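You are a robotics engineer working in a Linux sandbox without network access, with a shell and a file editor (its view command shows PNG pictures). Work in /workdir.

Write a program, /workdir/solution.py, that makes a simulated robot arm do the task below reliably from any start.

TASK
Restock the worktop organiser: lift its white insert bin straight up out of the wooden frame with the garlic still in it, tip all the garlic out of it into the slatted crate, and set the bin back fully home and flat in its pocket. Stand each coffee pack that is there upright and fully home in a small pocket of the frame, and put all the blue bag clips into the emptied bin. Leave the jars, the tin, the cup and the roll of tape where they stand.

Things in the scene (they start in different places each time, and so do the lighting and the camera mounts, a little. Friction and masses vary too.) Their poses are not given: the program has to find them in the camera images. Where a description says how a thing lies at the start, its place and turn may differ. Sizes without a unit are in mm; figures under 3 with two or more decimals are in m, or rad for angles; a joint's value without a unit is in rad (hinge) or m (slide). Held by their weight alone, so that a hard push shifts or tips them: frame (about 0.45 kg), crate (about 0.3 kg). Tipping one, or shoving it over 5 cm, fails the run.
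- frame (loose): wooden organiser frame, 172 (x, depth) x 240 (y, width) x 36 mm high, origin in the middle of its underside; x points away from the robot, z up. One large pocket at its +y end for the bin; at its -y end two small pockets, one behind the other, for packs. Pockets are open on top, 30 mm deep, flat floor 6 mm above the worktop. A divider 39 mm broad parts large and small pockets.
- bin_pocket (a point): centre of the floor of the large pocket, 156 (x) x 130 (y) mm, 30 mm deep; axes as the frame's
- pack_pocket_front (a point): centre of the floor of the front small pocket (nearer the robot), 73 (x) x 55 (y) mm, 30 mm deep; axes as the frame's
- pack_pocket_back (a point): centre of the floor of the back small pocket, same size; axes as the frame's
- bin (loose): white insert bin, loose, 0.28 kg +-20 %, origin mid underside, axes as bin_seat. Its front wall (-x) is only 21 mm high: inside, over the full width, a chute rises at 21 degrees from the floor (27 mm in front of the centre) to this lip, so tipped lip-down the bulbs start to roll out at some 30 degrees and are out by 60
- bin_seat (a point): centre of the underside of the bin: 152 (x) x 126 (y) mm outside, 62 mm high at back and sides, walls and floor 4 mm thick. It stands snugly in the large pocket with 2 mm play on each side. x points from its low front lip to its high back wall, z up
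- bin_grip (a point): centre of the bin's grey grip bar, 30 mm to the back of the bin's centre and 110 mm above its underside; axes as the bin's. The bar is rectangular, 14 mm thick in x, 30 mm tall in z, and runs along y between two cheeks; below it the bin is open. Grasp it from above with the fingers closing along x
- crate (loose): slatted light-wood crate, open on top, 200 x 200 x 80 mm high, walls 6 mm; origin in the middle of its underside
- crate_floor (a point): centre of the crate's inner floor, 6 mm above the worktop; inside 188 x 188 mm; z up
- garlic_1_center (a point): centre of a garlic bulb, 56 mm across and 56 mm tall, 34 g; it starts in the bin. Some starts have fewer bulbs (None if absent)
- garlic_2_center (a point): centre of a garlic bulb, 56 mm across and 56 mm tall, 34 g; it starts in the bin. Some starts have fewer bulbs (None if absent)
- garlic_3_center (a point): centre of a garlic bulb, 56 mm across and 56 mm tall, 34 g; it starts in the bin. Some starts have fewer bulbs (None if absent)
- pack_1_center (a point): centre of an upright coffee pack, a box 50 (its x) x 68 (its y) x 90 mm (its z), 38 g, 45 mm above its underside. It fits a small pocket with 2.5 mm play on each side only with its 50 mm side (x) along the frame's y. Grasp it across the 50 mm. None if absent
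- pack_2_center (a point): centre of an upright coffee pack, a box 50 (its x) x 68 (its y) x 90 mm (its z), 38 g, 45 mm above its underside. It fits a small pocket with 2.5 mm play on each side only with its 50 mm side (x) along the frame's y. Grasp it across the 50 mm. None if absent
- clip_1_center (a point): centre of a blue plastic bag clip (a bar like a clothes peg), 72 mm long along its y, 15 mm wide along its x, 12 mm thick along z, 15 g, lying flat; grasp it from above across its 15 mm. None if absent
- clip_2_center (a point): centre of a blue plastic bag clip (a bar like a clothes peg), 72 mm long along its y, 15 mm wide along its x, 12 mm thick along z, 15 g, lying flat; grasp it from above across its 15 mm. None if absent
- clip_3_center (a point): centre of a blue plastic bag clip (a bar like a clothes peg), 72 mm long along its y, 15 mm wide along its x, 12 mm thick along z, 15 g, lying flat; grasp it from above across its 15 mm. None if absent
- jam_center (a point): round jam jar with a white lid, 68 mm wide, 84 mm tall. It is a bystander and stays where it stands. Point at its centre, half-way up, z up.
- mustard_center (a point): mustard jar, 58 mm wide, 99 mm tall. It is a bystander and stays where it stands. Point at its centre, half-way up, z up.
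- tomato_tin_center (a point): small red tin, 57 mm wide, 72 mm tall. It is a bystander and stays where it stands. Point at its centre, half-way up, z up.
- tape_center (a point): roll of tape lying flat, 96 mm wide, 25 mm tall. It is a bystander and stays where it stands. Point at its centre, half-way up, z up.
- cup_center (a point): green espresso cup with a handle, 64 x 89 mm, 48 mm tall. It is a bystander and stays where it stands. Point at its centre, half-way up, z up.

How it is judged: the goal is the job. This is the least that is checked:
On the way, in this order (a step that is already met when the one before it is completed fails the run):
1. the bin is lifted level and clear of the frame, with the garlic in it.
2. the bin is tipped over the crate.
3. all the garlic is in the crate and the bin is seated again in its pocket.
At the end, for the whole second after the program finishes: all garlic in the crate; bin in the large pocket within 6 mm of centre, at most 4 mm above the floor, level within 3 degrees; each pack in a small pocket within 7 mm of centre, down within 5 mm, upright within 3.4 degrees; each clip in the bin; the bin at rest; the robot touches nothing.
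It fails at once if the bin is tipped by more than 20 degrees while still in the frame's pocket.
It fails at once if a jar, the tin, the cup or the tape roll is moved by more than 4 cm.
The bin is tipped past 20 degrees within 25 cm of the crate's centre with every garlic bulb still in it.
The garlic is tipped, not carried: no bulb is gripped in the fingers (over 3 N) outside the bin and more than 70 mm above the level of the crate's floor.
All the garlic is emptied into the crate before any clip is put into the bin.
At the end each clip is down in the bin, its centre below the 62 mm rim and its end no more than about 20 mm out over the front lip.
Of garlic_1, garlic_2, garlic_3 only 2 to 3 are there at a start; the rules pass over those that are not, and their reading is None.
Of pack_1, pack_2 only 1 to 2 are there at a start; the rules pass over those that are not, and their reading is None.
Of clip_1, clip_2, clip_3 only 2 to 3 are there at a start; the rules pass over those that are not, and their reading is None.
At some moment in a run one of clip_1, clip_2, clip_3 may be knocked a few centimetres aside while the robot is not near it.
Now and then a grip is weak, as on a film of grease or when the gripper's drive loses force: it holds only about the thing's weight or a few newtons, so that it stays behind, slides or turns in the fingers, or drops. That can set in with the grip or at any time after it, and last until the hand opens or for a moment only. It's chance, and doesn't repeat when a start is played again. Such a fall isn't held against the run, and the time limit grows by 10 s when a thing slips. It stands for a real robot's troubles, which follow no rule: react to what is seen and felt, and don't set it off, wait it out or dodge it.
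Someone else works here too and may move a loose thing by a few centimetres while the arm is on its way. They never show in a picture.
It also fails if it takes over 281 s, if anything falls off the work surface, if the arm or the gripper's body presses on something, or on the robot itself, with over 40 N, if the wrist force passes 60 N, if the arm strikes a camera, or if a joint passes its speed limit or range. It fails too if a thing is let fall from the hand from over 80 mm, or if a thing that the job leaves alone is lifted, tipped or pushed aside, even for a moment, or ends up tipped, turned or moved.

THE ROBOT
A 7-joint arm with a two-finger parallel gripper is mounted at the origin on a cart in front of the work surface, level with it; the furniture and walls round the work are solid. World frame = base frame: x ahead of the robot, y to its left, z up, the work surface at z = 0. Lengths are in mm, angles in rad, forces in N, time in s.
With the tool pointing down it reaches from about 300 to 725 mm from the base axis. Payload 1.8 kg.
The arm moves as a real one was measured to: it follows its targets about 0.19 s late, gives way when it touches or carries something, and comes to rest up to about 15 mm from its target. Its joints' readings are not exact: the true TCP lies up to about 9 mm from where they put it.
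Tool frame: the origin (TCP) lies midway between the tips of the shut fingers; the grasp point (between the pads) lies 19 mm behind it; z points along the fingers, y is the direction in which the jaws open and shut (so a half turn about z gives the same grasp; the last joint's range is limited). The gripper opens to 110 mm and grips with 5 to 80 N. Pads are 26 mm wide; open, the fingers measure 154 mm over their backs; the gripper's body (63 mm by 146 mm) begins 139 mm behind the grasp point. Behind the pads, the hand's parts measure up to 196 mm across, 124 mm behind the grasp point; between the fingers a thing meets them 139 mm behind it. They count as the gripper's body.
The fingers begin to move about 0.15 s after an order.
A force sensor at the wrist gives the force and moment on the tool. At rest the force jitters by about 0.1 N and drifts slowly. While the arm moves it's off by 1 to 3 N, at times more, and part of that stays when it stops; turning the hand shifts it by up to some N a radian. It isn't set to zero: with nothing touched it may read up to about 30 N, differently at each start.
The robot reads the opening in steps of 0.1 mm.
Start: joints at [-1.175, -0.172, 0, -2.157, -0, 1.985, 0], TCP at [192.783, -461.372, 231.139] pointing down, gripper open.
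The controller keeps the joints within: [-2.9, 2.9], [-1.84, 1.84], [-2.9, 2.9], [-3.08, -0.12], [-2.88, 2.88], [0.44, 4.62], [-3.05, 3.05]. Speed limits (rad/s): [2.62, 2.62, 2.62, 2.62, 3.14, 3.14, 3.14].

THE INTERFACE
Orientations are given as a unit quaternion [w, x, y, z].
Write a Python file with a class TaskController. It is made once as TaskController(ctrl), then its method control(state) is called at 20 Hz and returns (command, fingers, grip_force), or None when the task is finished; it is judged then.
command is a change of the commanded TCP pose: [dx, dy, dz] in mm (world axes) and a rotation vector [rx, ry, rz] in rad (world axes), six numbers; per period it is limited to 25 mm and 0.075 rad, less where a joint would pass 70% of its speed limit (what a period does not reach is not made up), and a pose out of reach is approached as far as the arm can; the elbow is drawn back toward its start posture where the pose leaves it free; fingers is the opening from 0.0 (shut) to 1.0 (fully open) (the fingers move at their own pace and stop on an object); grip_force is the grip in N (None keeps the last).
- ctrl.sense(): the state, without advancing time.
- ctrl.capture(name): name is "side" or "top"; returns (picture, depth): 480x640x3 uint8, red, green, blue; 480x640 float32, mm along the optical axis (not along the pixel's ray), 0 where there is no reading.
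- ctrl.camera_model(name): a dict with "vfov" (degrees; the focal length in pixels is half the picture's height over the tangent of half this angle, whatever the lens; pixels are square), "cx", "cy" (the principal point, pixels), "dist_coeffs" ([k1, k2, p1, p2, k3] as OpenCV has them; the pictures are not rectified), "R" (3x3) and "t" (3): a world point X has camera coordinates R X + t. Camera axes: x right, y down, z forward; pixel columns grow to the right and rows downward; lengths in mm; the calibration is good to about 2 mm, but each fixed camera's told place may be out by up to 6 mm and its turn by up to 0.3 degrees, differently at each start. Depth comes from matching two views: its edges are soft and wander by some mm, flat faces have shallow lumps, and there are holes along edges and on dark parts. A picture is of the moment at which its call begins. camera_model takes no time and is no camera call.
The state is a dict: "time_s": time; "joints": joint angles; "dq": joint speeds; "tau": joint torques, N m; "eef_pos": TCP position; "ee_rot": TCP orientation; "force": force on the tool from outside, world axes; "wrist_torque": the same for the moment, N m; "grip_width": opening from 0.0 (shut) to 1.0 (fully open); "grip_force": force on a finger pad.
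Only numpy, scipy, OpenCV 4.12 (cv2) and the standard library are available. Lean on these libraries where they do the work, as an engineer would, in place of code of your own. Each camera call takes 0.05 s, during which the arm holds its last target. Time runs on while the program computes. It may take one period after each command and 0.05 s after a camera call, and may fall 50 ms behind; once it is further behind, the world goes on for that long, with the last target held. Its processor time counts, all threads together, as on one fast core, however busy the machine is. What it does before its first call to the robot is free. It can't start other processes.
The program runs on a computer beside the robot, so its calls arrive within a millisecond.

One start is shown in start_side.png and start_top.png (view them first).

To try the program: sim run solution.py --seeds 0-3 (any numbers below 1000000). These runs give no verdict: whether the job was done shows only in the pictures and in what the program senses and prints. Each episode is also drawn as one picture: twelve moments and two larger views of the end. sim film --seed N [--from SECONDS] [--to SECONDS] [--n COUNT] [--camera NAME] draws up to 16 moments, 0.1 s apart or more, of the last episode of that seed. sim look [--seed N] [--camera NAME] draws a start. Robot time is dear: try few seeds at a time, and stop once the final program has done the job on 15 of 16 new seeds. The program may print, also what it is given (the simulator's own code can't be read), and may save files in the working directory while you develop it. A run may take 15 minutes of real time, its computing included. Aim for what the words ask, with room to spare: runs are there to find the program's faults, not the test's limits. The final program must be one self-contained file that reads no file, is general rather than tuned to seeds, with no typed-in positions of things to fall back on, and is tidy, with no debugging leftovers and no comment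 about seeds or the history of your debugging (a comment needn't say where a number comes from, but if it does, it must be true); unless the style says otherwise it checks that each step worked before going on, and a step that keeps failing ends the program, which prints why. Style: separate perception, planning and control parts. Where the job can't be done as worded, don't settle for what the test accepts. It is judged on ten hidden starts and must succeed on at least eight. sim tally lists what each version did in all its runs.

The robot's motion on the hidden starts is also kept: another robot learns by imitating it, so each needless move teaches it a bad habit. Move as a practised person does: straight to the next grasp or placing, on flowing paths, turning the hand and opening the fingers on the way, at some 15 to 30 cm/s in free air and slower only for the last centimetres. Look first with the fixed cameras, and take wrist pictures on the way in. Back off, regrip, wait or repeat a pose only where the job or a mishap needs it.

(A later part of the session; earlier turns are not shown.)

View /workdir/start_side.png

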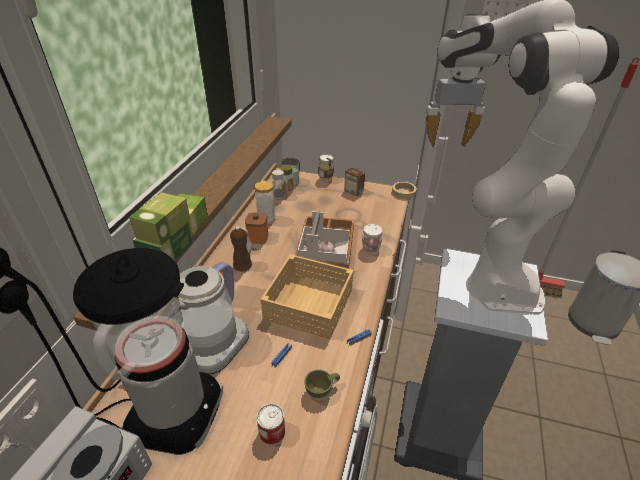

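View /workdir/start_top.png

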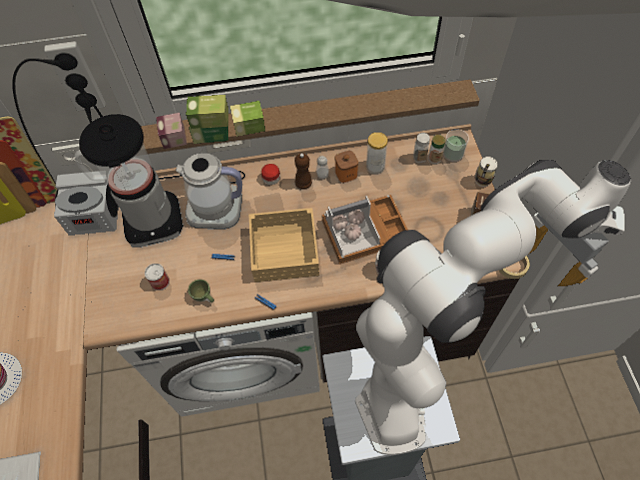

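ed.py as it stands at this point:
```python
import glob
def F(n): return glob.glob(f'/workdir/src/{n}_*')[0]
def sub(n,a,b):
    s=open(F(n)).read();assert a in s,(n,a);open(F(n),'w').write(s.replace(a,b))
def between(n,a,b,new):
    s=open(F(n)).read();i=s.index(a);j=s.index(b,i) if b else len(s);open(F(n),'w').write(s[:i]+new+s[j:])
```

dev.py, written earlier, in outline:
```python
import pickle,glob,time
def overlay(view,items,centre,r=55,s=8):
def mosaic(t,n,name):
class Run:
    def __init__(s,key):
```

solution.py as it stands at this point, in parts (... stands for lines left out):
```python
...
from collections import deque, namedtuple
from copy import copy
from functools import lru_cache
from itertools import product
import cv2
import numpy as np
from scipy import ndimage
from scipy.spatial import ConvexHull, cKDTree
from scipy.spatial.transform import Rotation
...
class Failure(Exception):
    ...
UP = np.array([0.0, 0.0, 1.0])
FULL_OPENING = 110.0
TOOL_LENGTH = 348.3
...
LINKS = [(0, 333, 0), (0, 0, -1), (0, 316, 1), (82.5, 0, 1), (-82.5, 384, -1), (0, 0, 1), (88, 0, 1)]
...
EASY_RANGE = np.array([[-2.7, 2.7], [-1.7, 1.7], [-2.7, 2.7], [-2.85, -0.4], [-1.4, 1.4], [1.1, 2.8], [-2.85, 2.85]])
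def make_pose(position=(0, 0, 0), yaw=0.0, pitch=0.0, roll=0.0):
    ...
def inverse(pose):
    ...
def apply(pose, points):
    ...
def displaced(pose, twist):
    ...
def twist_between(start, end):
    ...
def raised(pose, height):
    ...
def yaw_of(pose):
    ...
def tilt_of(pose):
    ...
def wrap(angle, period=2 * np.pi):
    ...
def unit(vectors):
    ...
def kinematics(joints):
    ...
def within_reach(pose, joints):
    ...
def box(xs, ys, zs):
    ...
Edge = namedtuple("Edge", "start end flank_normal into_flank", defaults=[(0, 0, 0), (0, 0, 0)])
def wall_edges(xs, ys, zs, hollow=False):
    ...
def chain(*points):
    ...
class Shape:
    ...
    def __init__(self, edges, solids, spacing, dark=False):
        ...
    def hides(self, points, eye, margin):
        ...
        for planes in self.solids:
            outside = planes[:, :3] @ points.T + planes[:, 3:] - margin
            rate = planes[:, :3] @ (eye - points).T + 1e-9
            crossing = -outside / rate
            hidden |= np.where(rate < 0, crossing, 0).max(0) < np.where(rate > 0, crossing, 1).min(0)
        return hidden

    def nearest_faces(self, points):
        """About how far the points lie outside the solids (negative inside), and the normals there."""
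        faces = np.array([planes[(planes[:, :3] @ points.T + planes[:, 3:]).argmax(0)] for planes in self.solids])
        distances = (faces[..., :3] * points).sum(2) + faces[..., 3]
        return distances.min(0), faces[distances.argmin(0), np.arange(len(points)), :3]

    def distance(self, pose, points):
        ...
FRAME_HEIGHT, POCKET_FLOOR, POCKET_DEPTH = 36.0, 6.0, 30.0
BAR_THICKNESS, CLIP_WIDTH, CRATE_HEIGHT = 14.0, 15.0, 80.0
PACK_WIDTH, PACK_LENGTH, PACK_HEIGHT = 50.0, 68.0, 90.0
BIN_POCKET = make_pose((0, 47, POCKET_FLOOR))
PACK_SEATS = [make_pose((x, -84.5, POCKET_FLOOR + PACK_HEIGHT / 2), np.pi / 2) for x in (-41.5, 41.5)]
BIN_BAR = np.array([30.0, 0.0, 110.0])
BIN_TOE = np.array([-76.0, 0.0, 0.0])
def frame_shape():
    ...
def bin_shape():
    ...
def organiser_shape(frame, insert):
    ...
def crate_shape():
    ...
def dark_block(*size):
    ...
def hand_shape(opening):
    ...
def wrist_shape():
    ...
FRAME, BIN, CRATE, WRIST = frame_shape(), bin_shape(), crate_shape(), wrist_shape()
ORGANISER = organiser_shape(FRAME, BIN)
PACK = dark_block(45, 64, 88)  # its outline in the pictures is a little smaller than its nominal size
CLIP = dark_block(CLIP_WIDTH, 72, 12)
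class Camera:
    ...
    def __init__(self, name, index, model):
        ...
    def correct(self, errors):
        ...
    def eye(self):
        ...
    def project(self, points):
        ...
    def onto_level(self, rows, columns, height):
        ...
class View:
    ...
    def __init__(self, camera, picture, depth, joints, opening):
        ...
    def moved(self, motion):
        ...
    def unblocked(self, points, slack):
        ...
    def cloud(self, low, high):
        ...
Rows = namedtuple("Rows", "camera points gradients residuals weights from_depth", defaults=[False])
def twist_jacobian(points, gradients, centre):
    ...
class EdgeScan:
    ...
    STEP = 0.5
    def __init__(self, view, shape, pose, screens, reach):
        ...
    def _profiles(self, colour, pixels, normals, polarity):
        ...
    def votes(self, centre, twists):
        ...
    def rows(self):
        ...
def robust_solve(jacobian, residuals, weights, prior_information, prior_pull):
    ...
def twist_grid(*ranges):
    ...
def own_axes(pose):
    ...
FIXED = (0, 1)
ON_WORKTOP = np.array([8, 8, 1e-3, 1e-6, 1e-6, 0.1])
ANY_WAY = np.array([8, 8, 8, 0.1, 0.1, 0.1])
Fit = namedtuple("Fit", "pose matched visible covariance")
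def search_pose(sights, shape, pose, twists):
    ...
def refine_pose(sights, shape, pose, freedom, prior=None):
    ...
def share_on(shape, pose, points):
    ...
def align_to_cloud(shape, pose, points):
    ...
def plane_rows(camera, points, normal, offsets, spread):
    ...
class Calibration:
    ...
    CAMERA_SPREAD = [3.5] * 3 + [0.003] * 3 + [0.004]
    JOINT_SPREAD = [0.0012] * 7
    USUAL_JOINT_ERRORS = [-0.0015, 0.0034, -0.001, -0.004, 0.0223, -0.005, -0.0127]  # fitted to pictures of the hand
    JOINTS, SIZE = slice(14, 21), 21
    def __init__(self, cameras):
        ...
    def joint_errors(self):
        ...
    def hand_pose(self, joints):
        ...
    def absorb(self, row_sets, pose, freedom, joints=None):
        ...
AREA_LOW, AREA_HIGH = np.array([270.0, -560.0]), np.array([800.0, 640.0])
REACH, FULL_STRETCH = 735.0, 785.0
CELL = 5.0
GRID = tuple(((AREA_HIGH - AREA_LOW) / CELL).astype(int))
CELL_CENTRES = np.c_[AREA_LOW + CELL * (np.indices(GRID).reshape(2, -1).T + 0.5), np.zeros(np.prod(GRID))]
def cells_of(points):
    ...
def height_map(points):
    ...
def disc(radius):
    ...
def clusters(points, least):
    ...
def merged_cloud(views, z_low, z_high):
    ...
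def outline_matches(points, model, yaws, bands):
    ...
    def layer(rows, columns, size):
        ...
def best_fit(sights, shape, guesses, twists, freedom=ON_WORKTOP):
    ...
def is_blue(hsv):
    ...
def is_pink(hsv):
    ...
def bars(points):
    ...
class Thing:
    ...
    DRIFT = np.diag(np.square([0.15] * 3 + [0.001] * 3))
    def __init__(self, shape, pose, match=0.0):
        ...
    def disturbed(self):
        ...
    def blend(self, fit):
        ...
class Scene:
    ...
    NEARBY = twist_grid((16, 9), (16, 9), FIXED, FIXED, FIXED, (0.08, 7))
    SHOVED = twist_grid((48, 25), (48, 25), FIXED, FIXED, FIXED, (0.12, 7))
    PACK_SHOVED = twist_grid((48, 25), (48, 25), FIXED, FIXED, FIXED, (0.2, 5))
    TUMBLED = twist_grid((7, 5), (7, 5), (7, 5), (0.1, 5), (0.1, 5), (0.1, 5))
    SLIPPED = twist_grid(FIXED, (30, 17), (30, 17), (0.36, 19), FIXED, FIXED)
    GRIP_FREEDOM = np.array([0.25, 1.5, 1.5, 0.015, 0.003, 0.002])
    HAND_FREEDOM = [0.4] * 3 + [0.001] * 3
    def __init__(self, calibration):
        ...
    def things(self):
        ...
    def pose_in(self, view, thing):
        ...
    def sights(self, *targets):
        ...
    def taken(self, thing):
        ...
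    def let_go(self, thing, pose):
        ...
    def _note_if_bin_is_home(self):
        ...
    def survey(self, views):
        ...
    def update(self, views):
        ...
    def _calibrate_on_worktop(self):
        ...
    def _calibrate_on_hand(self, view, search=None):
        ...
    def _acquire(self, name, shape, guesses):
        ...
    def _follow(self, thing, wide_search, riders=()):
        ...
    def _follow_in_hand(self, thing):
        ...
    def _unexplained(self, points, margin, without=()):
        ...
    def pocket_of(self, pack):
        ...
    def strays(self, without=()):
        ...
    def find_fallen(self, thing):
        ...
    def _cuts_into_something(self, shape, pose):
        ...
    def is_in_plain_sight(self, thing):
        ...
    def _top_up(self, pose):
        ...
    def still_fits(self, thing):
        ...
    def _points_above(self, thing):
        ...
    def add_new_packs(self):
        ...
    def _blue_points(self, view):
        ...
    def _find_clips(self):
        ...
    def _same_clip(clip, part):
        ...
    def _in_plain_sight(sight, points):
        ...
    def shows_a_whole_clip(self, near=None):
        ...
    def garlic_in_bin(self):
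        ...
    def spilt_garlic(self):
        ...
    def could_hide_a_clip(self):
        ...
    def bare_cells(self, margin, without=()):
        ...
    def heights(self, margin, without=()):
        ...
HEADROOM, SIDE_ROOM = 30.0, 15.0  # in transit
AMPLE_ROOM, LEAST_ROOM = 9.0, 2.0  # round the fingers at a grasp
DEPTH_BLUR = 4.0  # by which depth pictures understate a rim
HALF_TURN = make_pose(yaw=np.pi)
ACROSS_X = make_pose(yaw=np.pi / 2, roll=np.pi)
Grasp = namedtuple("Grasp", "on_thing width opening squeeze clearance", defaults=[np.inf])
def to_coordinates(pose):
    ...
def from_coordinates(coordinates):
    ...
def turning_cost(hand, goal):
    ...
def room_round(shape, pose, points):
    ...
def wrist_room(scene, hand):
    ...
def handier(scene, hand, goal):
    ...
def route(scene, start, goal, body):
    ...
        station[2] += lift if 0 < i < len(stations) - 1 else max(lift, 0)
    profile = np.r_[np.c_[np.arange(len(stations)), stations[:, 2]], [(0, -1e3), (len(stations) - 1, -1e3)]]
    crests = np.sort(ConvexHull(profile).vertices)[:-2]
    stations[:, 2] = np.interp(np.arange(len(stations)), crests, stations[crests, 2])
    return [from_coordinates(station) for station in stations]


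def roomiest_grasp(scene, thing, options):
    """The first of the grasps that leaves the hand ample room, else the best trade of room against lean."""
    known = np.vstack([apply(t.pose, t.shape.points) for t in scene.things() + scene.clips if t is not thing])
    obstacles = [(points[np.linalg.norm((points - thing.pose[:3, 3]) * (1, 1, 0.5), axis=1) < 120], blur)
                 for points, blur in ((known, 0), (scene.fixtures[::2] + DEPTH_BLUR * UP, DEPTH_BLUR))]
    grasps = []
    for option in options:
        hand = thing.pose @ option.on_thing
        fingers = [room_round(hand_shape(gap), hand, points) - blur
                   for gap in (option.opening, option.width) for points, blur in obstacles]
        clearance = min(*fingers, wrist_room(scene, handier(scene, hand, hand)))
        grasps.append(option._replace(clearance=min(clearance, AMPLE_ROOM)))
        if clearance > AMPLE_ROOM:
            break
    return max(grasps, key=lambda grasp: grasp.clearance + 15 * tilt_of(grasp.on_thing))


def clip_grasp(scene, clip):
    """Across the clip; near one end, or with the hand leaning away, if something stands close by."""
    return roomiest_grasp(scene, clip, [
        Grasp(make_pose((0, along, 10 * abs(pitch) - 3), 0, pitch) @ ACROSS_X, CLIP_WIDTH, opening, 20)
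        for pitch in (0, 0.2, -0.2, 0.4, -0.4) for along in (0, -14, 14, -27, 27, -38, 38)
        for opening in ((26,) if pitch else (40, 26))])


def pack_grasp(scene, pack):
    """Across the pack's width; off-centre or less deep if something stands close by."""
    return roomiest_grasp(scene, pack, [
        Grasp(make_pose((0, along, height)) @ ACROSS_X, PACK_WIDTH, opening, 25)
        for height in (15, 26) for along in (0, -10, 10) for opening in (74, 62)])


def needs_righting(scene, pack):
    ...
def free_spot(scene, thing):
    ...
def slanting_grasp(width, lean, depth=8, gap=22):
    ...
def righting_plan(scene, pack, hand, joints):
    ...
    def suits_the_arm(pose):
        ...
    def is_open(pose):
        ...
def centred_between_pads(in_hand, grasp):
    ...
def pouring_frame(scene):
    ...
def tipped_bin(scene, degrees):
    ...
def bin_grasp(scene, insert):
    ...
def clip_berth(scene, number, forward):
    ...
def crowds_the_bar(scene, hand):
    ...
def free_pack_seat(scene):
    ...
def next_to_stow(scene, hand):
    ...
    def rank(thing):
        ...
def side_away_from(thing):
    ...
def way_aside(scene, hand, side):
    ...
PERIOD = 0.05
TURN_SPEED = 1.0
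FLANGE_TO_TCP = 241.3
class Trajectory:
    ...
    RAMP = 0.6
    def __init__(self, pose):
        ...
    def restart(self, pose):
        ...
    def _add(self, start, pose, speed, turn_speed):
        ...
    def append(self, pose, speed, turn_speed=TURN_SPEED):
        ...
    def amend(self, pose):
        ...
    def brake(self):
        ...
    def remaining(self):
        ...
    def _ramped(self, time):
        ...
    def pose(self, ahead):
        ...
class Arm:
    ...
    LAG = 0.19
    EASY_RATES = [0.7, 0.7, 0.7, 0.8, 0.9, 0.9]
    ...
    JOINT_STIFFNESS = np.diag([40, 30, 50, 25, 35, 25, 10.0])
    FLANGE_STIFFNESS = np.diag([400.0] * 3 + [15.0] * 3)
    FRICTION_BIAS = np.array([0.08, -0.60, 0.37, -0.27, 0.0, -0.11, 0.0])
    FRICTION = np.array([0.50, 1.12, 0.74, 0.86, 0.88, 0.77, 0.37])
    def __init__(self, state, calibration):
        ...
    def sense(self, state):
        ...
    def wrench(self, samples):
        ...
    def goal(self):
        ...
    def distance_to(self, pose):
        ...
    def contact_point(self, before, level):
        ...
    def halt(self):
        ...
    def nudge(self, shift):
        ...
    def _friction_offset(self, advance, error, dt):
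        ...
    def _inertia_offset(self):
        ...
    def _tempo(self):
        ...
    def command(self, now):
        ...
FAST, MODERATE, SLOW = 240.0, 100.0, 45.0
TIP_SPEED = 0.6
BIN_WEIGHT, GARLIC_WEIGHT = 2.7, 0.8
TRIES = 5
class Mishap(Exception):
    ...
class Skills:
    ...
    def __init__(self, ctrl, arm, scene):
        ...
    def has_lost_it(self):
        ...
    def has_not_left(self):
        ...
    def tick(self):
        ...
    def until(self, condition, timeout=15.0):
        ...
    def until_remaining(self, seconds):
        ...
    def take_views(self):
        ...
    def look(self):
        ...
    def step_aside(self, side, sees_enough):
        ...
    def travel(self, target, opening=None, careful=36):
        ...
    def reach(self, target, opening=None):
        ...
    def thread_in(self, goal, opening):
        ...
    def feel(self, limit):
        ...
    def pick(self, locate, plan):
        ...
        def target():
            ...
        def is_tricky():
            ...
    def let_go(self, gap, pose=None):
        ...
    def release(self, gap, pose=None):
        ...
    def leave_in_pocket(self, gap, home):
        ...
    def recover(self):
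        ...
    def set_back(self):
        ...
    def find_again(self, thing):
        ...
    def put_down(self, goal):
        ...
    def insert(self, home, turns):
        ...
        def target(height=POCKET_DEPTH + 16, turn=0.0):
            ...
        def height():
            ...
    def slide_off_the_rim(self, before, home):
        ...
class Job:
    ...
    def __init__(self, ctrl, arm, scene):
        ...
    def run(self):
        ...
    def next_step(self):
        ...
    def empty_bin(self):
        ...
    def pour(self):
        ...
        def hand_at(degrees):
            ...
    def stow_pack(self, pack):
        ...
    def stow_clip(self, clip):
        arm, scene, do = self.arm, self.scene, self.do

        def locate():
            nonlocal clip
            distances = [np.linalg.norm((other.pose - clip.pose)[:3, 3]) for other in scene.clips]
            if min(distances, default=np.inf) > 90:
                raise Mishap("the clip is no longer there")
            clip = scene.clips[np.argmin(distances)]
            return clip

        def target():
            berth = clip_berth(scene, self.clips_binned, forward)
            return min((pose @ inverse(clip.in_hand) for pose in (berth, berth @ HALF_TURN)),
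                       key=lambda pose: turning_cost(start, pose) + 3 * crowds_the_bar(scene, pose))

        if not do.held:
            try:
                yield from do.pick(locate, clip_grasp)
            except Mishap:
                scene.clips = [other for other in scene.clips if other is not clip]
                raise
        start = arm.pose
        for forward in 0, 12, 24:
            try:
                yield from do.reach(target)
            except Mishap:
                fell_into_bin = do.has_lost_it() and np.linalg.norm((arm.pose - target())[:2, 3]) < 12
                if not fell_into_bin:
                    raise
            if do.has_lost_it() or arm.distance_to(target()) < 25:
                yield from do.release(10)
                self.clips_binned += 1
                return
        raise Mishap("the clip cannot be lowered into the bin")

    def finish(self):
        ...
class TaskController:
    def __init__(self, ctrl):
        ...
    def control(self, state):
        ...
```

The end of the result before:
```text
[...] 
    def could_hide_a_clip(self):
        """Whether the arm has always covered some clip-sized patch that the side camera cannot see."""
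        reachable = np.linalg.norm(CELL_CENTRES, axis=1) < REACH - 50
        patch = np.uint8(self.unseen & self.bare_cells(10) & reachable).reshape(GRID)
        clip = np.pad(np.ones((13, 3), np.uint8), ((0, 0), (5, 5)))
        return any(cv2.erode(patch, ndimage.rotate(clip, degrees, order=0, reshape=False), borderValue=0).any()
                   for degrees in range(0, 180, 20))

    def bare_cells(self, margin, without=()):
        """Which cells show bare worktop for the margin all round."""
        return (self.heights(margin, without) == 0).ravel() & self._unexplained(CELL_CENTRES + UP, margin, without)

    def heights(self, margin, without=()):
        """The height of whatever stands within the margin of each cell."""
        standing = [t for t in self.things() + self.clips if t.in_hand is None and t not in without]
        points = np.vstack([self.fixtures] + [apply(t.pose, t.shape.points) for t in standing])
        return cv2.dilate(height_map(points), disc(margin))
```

```bash
cd /workdir && python - <<'E'
from ed import *
between(4,'def roomiest_grasp','    grasps = []','''def neighbours(scene, thing):
    """The points of known things and of fixtures round a thing, each set with the margin that it needs."""
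    known = np.vstack([apply(t.pose, t.shape.points) for t in scene.things() + scene.clips if t is not thing])
    return [(points[np.linalg.norm((points - thing.pose[:3, 3]) * (1, 1, 0.5), axis=1) < 120], blur)
            for points, blur in ((known, 0), (scene.fixtures[::2] + DEPTH_BLUR * UP, DEPTH_BLUR))]


def roomiest_grasp(scene, thing, options):
    """The first of the grasps that leaves the hand ample room, else the best trade of room against lean."""
    obstacles = neighbours(scene, thing)
''')
sub(4,'def pack_grasp','''def drawn_clear(scene, hand, clip):
    """Where the hand slides a gripped clip so that it rises clear of its neighbours, which may overhang it."""
    obstacles = neighbours(scene, clip)

    def room(pose):
        at = pose @ clip.in_hand
        return min(AMPLE_ROOM, *(min(room_round(CLIP, at, points * (1, 1, 0) + at[2, 3] * UP),
                                     room_round(hand_shape(CLIP_WIDTH), pose, points)) - blur
                                 for points, blur in obstacles))

    if room(hand) > 2 * LEAST_ROOM:
        return hand
    return max((make_pose(apply(make_pose(yaw=heading), (length, 0, 0))) @ hand
                for length in (10, 18) for heading in np.arange(0, 2 * np.pi, 0.53)), key=room)


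def pack_grasp''')
sub(6,'''                raise
        start = arm.pose
''','''                raise
            arm.path.append(drawn_clear(scene, arm.goal, clip), SLOW)
        start = arm.pose
''')
E
grep -n "^CLIP\b\|^CLIP " -A3 src/*.py | head; grep -n "def nearest_faces" -A16 src/*.py
cat > t11.py <<'E'
from dev import *
import sys,re
def test(key,ts=None):
    r=Run(key)
    s0=r.scene(0); 
    points,_=merged_cloud(s0.views,16,200);points=points[s0._unexplained(points,16)]
    fx=points[cKDTree(points).query(points,k=5,distance_upper_bound=11)[0][:,-1]<11]
    tall = np.r_[AREA_LOW + (40, -40), 120], np.r_[AREA_HIGH + 100, 560]
    tf = np.vstack([view.cloud(*tall)[0][::8] for view in s0.views]);tf=tf[s0._unexplained(tf,25)]
    k=int(np.argmin(abs(np.array(r.times)-(ts or 22))))
    s=r.scene(k);s.fixtures=fx;s.tall_fixtures=tf
    for c in s.clips:
        g=clip_grasp(s,c);hand=c.pose@g.on_thing;c.in_hand=inverse(hand)@c.pose
        t=time.time();d=drawn_clear(s,hand,c);t=time.time()-t;c.in_hand=None
        if ts or np.abs(d-hand).max()>0: print(key,c.pose[:3,3],g.on_thing[:3,3],round(g.clearance,1),(d-hand)[:3,3],round(t,3))
test('16216',36)
keys=list(dict.fromkeys(re.findall(r'key (\d+)',open('all.txt').read())[::-1]))[:45]
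for k in keys:
    try: test(k)
    except FileNotFoundError: pass
E
python t11.py
```

```text
src/1_geometry.py:252:CLIP = dark_block(CLIP_WIDTH, 72, 12)
src/1_geometry.py-253-
src/1_geometry.py-254-
src/1_geometry.py:160:    def nearest_faces(self, points):
src/1_geometry.py-161-        """About how far the points lie outside the solids (negative inside), and the normals there."""
src/1_geometry.py-162-        faces = np.array([planes[(planes[:, :3] @ points.T + planes[:, 3:]).argmax(0)] for planes in self.solids])
src/1_geometry.py-163-        distances = (faces[..., :3] * points).sum(2) + faces[..., 3]
src/1_geometry.py-164-        return distances.min(0), faces[distances.argmin(0), np.arange(len(points)), :3]
src/1_geometry.py-165-
src/1_geometry.py-166-    def distance(self, pose, points):
src/1_geometry.py-167-        return self.nearest_faces(apply(inverse(pose), points))[0]
src/1_geometry.py-168-
src/1_geometry.py-169-
src/1_geometry.py-170-FRAME_HEIGHT, POCKET_FLOOR, POCKET_DEPTH = 36.0, 6.0, 30.0
src/1_geometry.py-171-BAR_THICKNESS, CLIP_WIDTH, CRATE_HEIGHT = 14.0, 15.0, 80.0
src/1_geometry.py-172-PACK_WIDTH, PACK_LENGTH, PACK_HEIGHT = 50.0, 68.0, 90.0
src/1_geometry.py-173-BIN_POCKET = make_pose((0, 47, POCKET_FLOOR))
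src/1_geometry.py-174-PACK_SEATS = [make_pose((x, -84.5, POCKET_FLOOR + PACK_HEIGHT / 2), np.pi / 2) for x in (-41.5, 41.5)]
src/1_geometry.py-175-BIN_BAR = np.array([30.0, 0.0, 110.0])
src/1_geometry.py-176-BIN_TOE = np.array([-76.0, 0.0, 0.0])
16216 [361.24 442.72   6.  ] [ 0.  0. -3.] 9.0 [0. 0. 0.] 0.001
16216 [463.7  391.94   6.  ] [ 0. 38. -3.] 6.1 [-17.99  -0.69   0.  ] 0.011
16216 [463.95 391.81   6.  ] [ 0. 38. -3.] 6.2 [-17.99  -0.69   0.  ] 0.011
18901 [434.62 231.04   6.  ] [ 0. 38. -3.] 9.0 [-8.43 -5.38  0.  ] 0.011
19062 [555.72 266.62   6.  ] [ 0. 38. -1.] 9.0 [-0.19 10.    0.  ] 0.009
16231 [599.67 376.57   6.  ] [  0. -27.  -3.] 9.0 [-15.87   8.5    0.  ] 0.017
```

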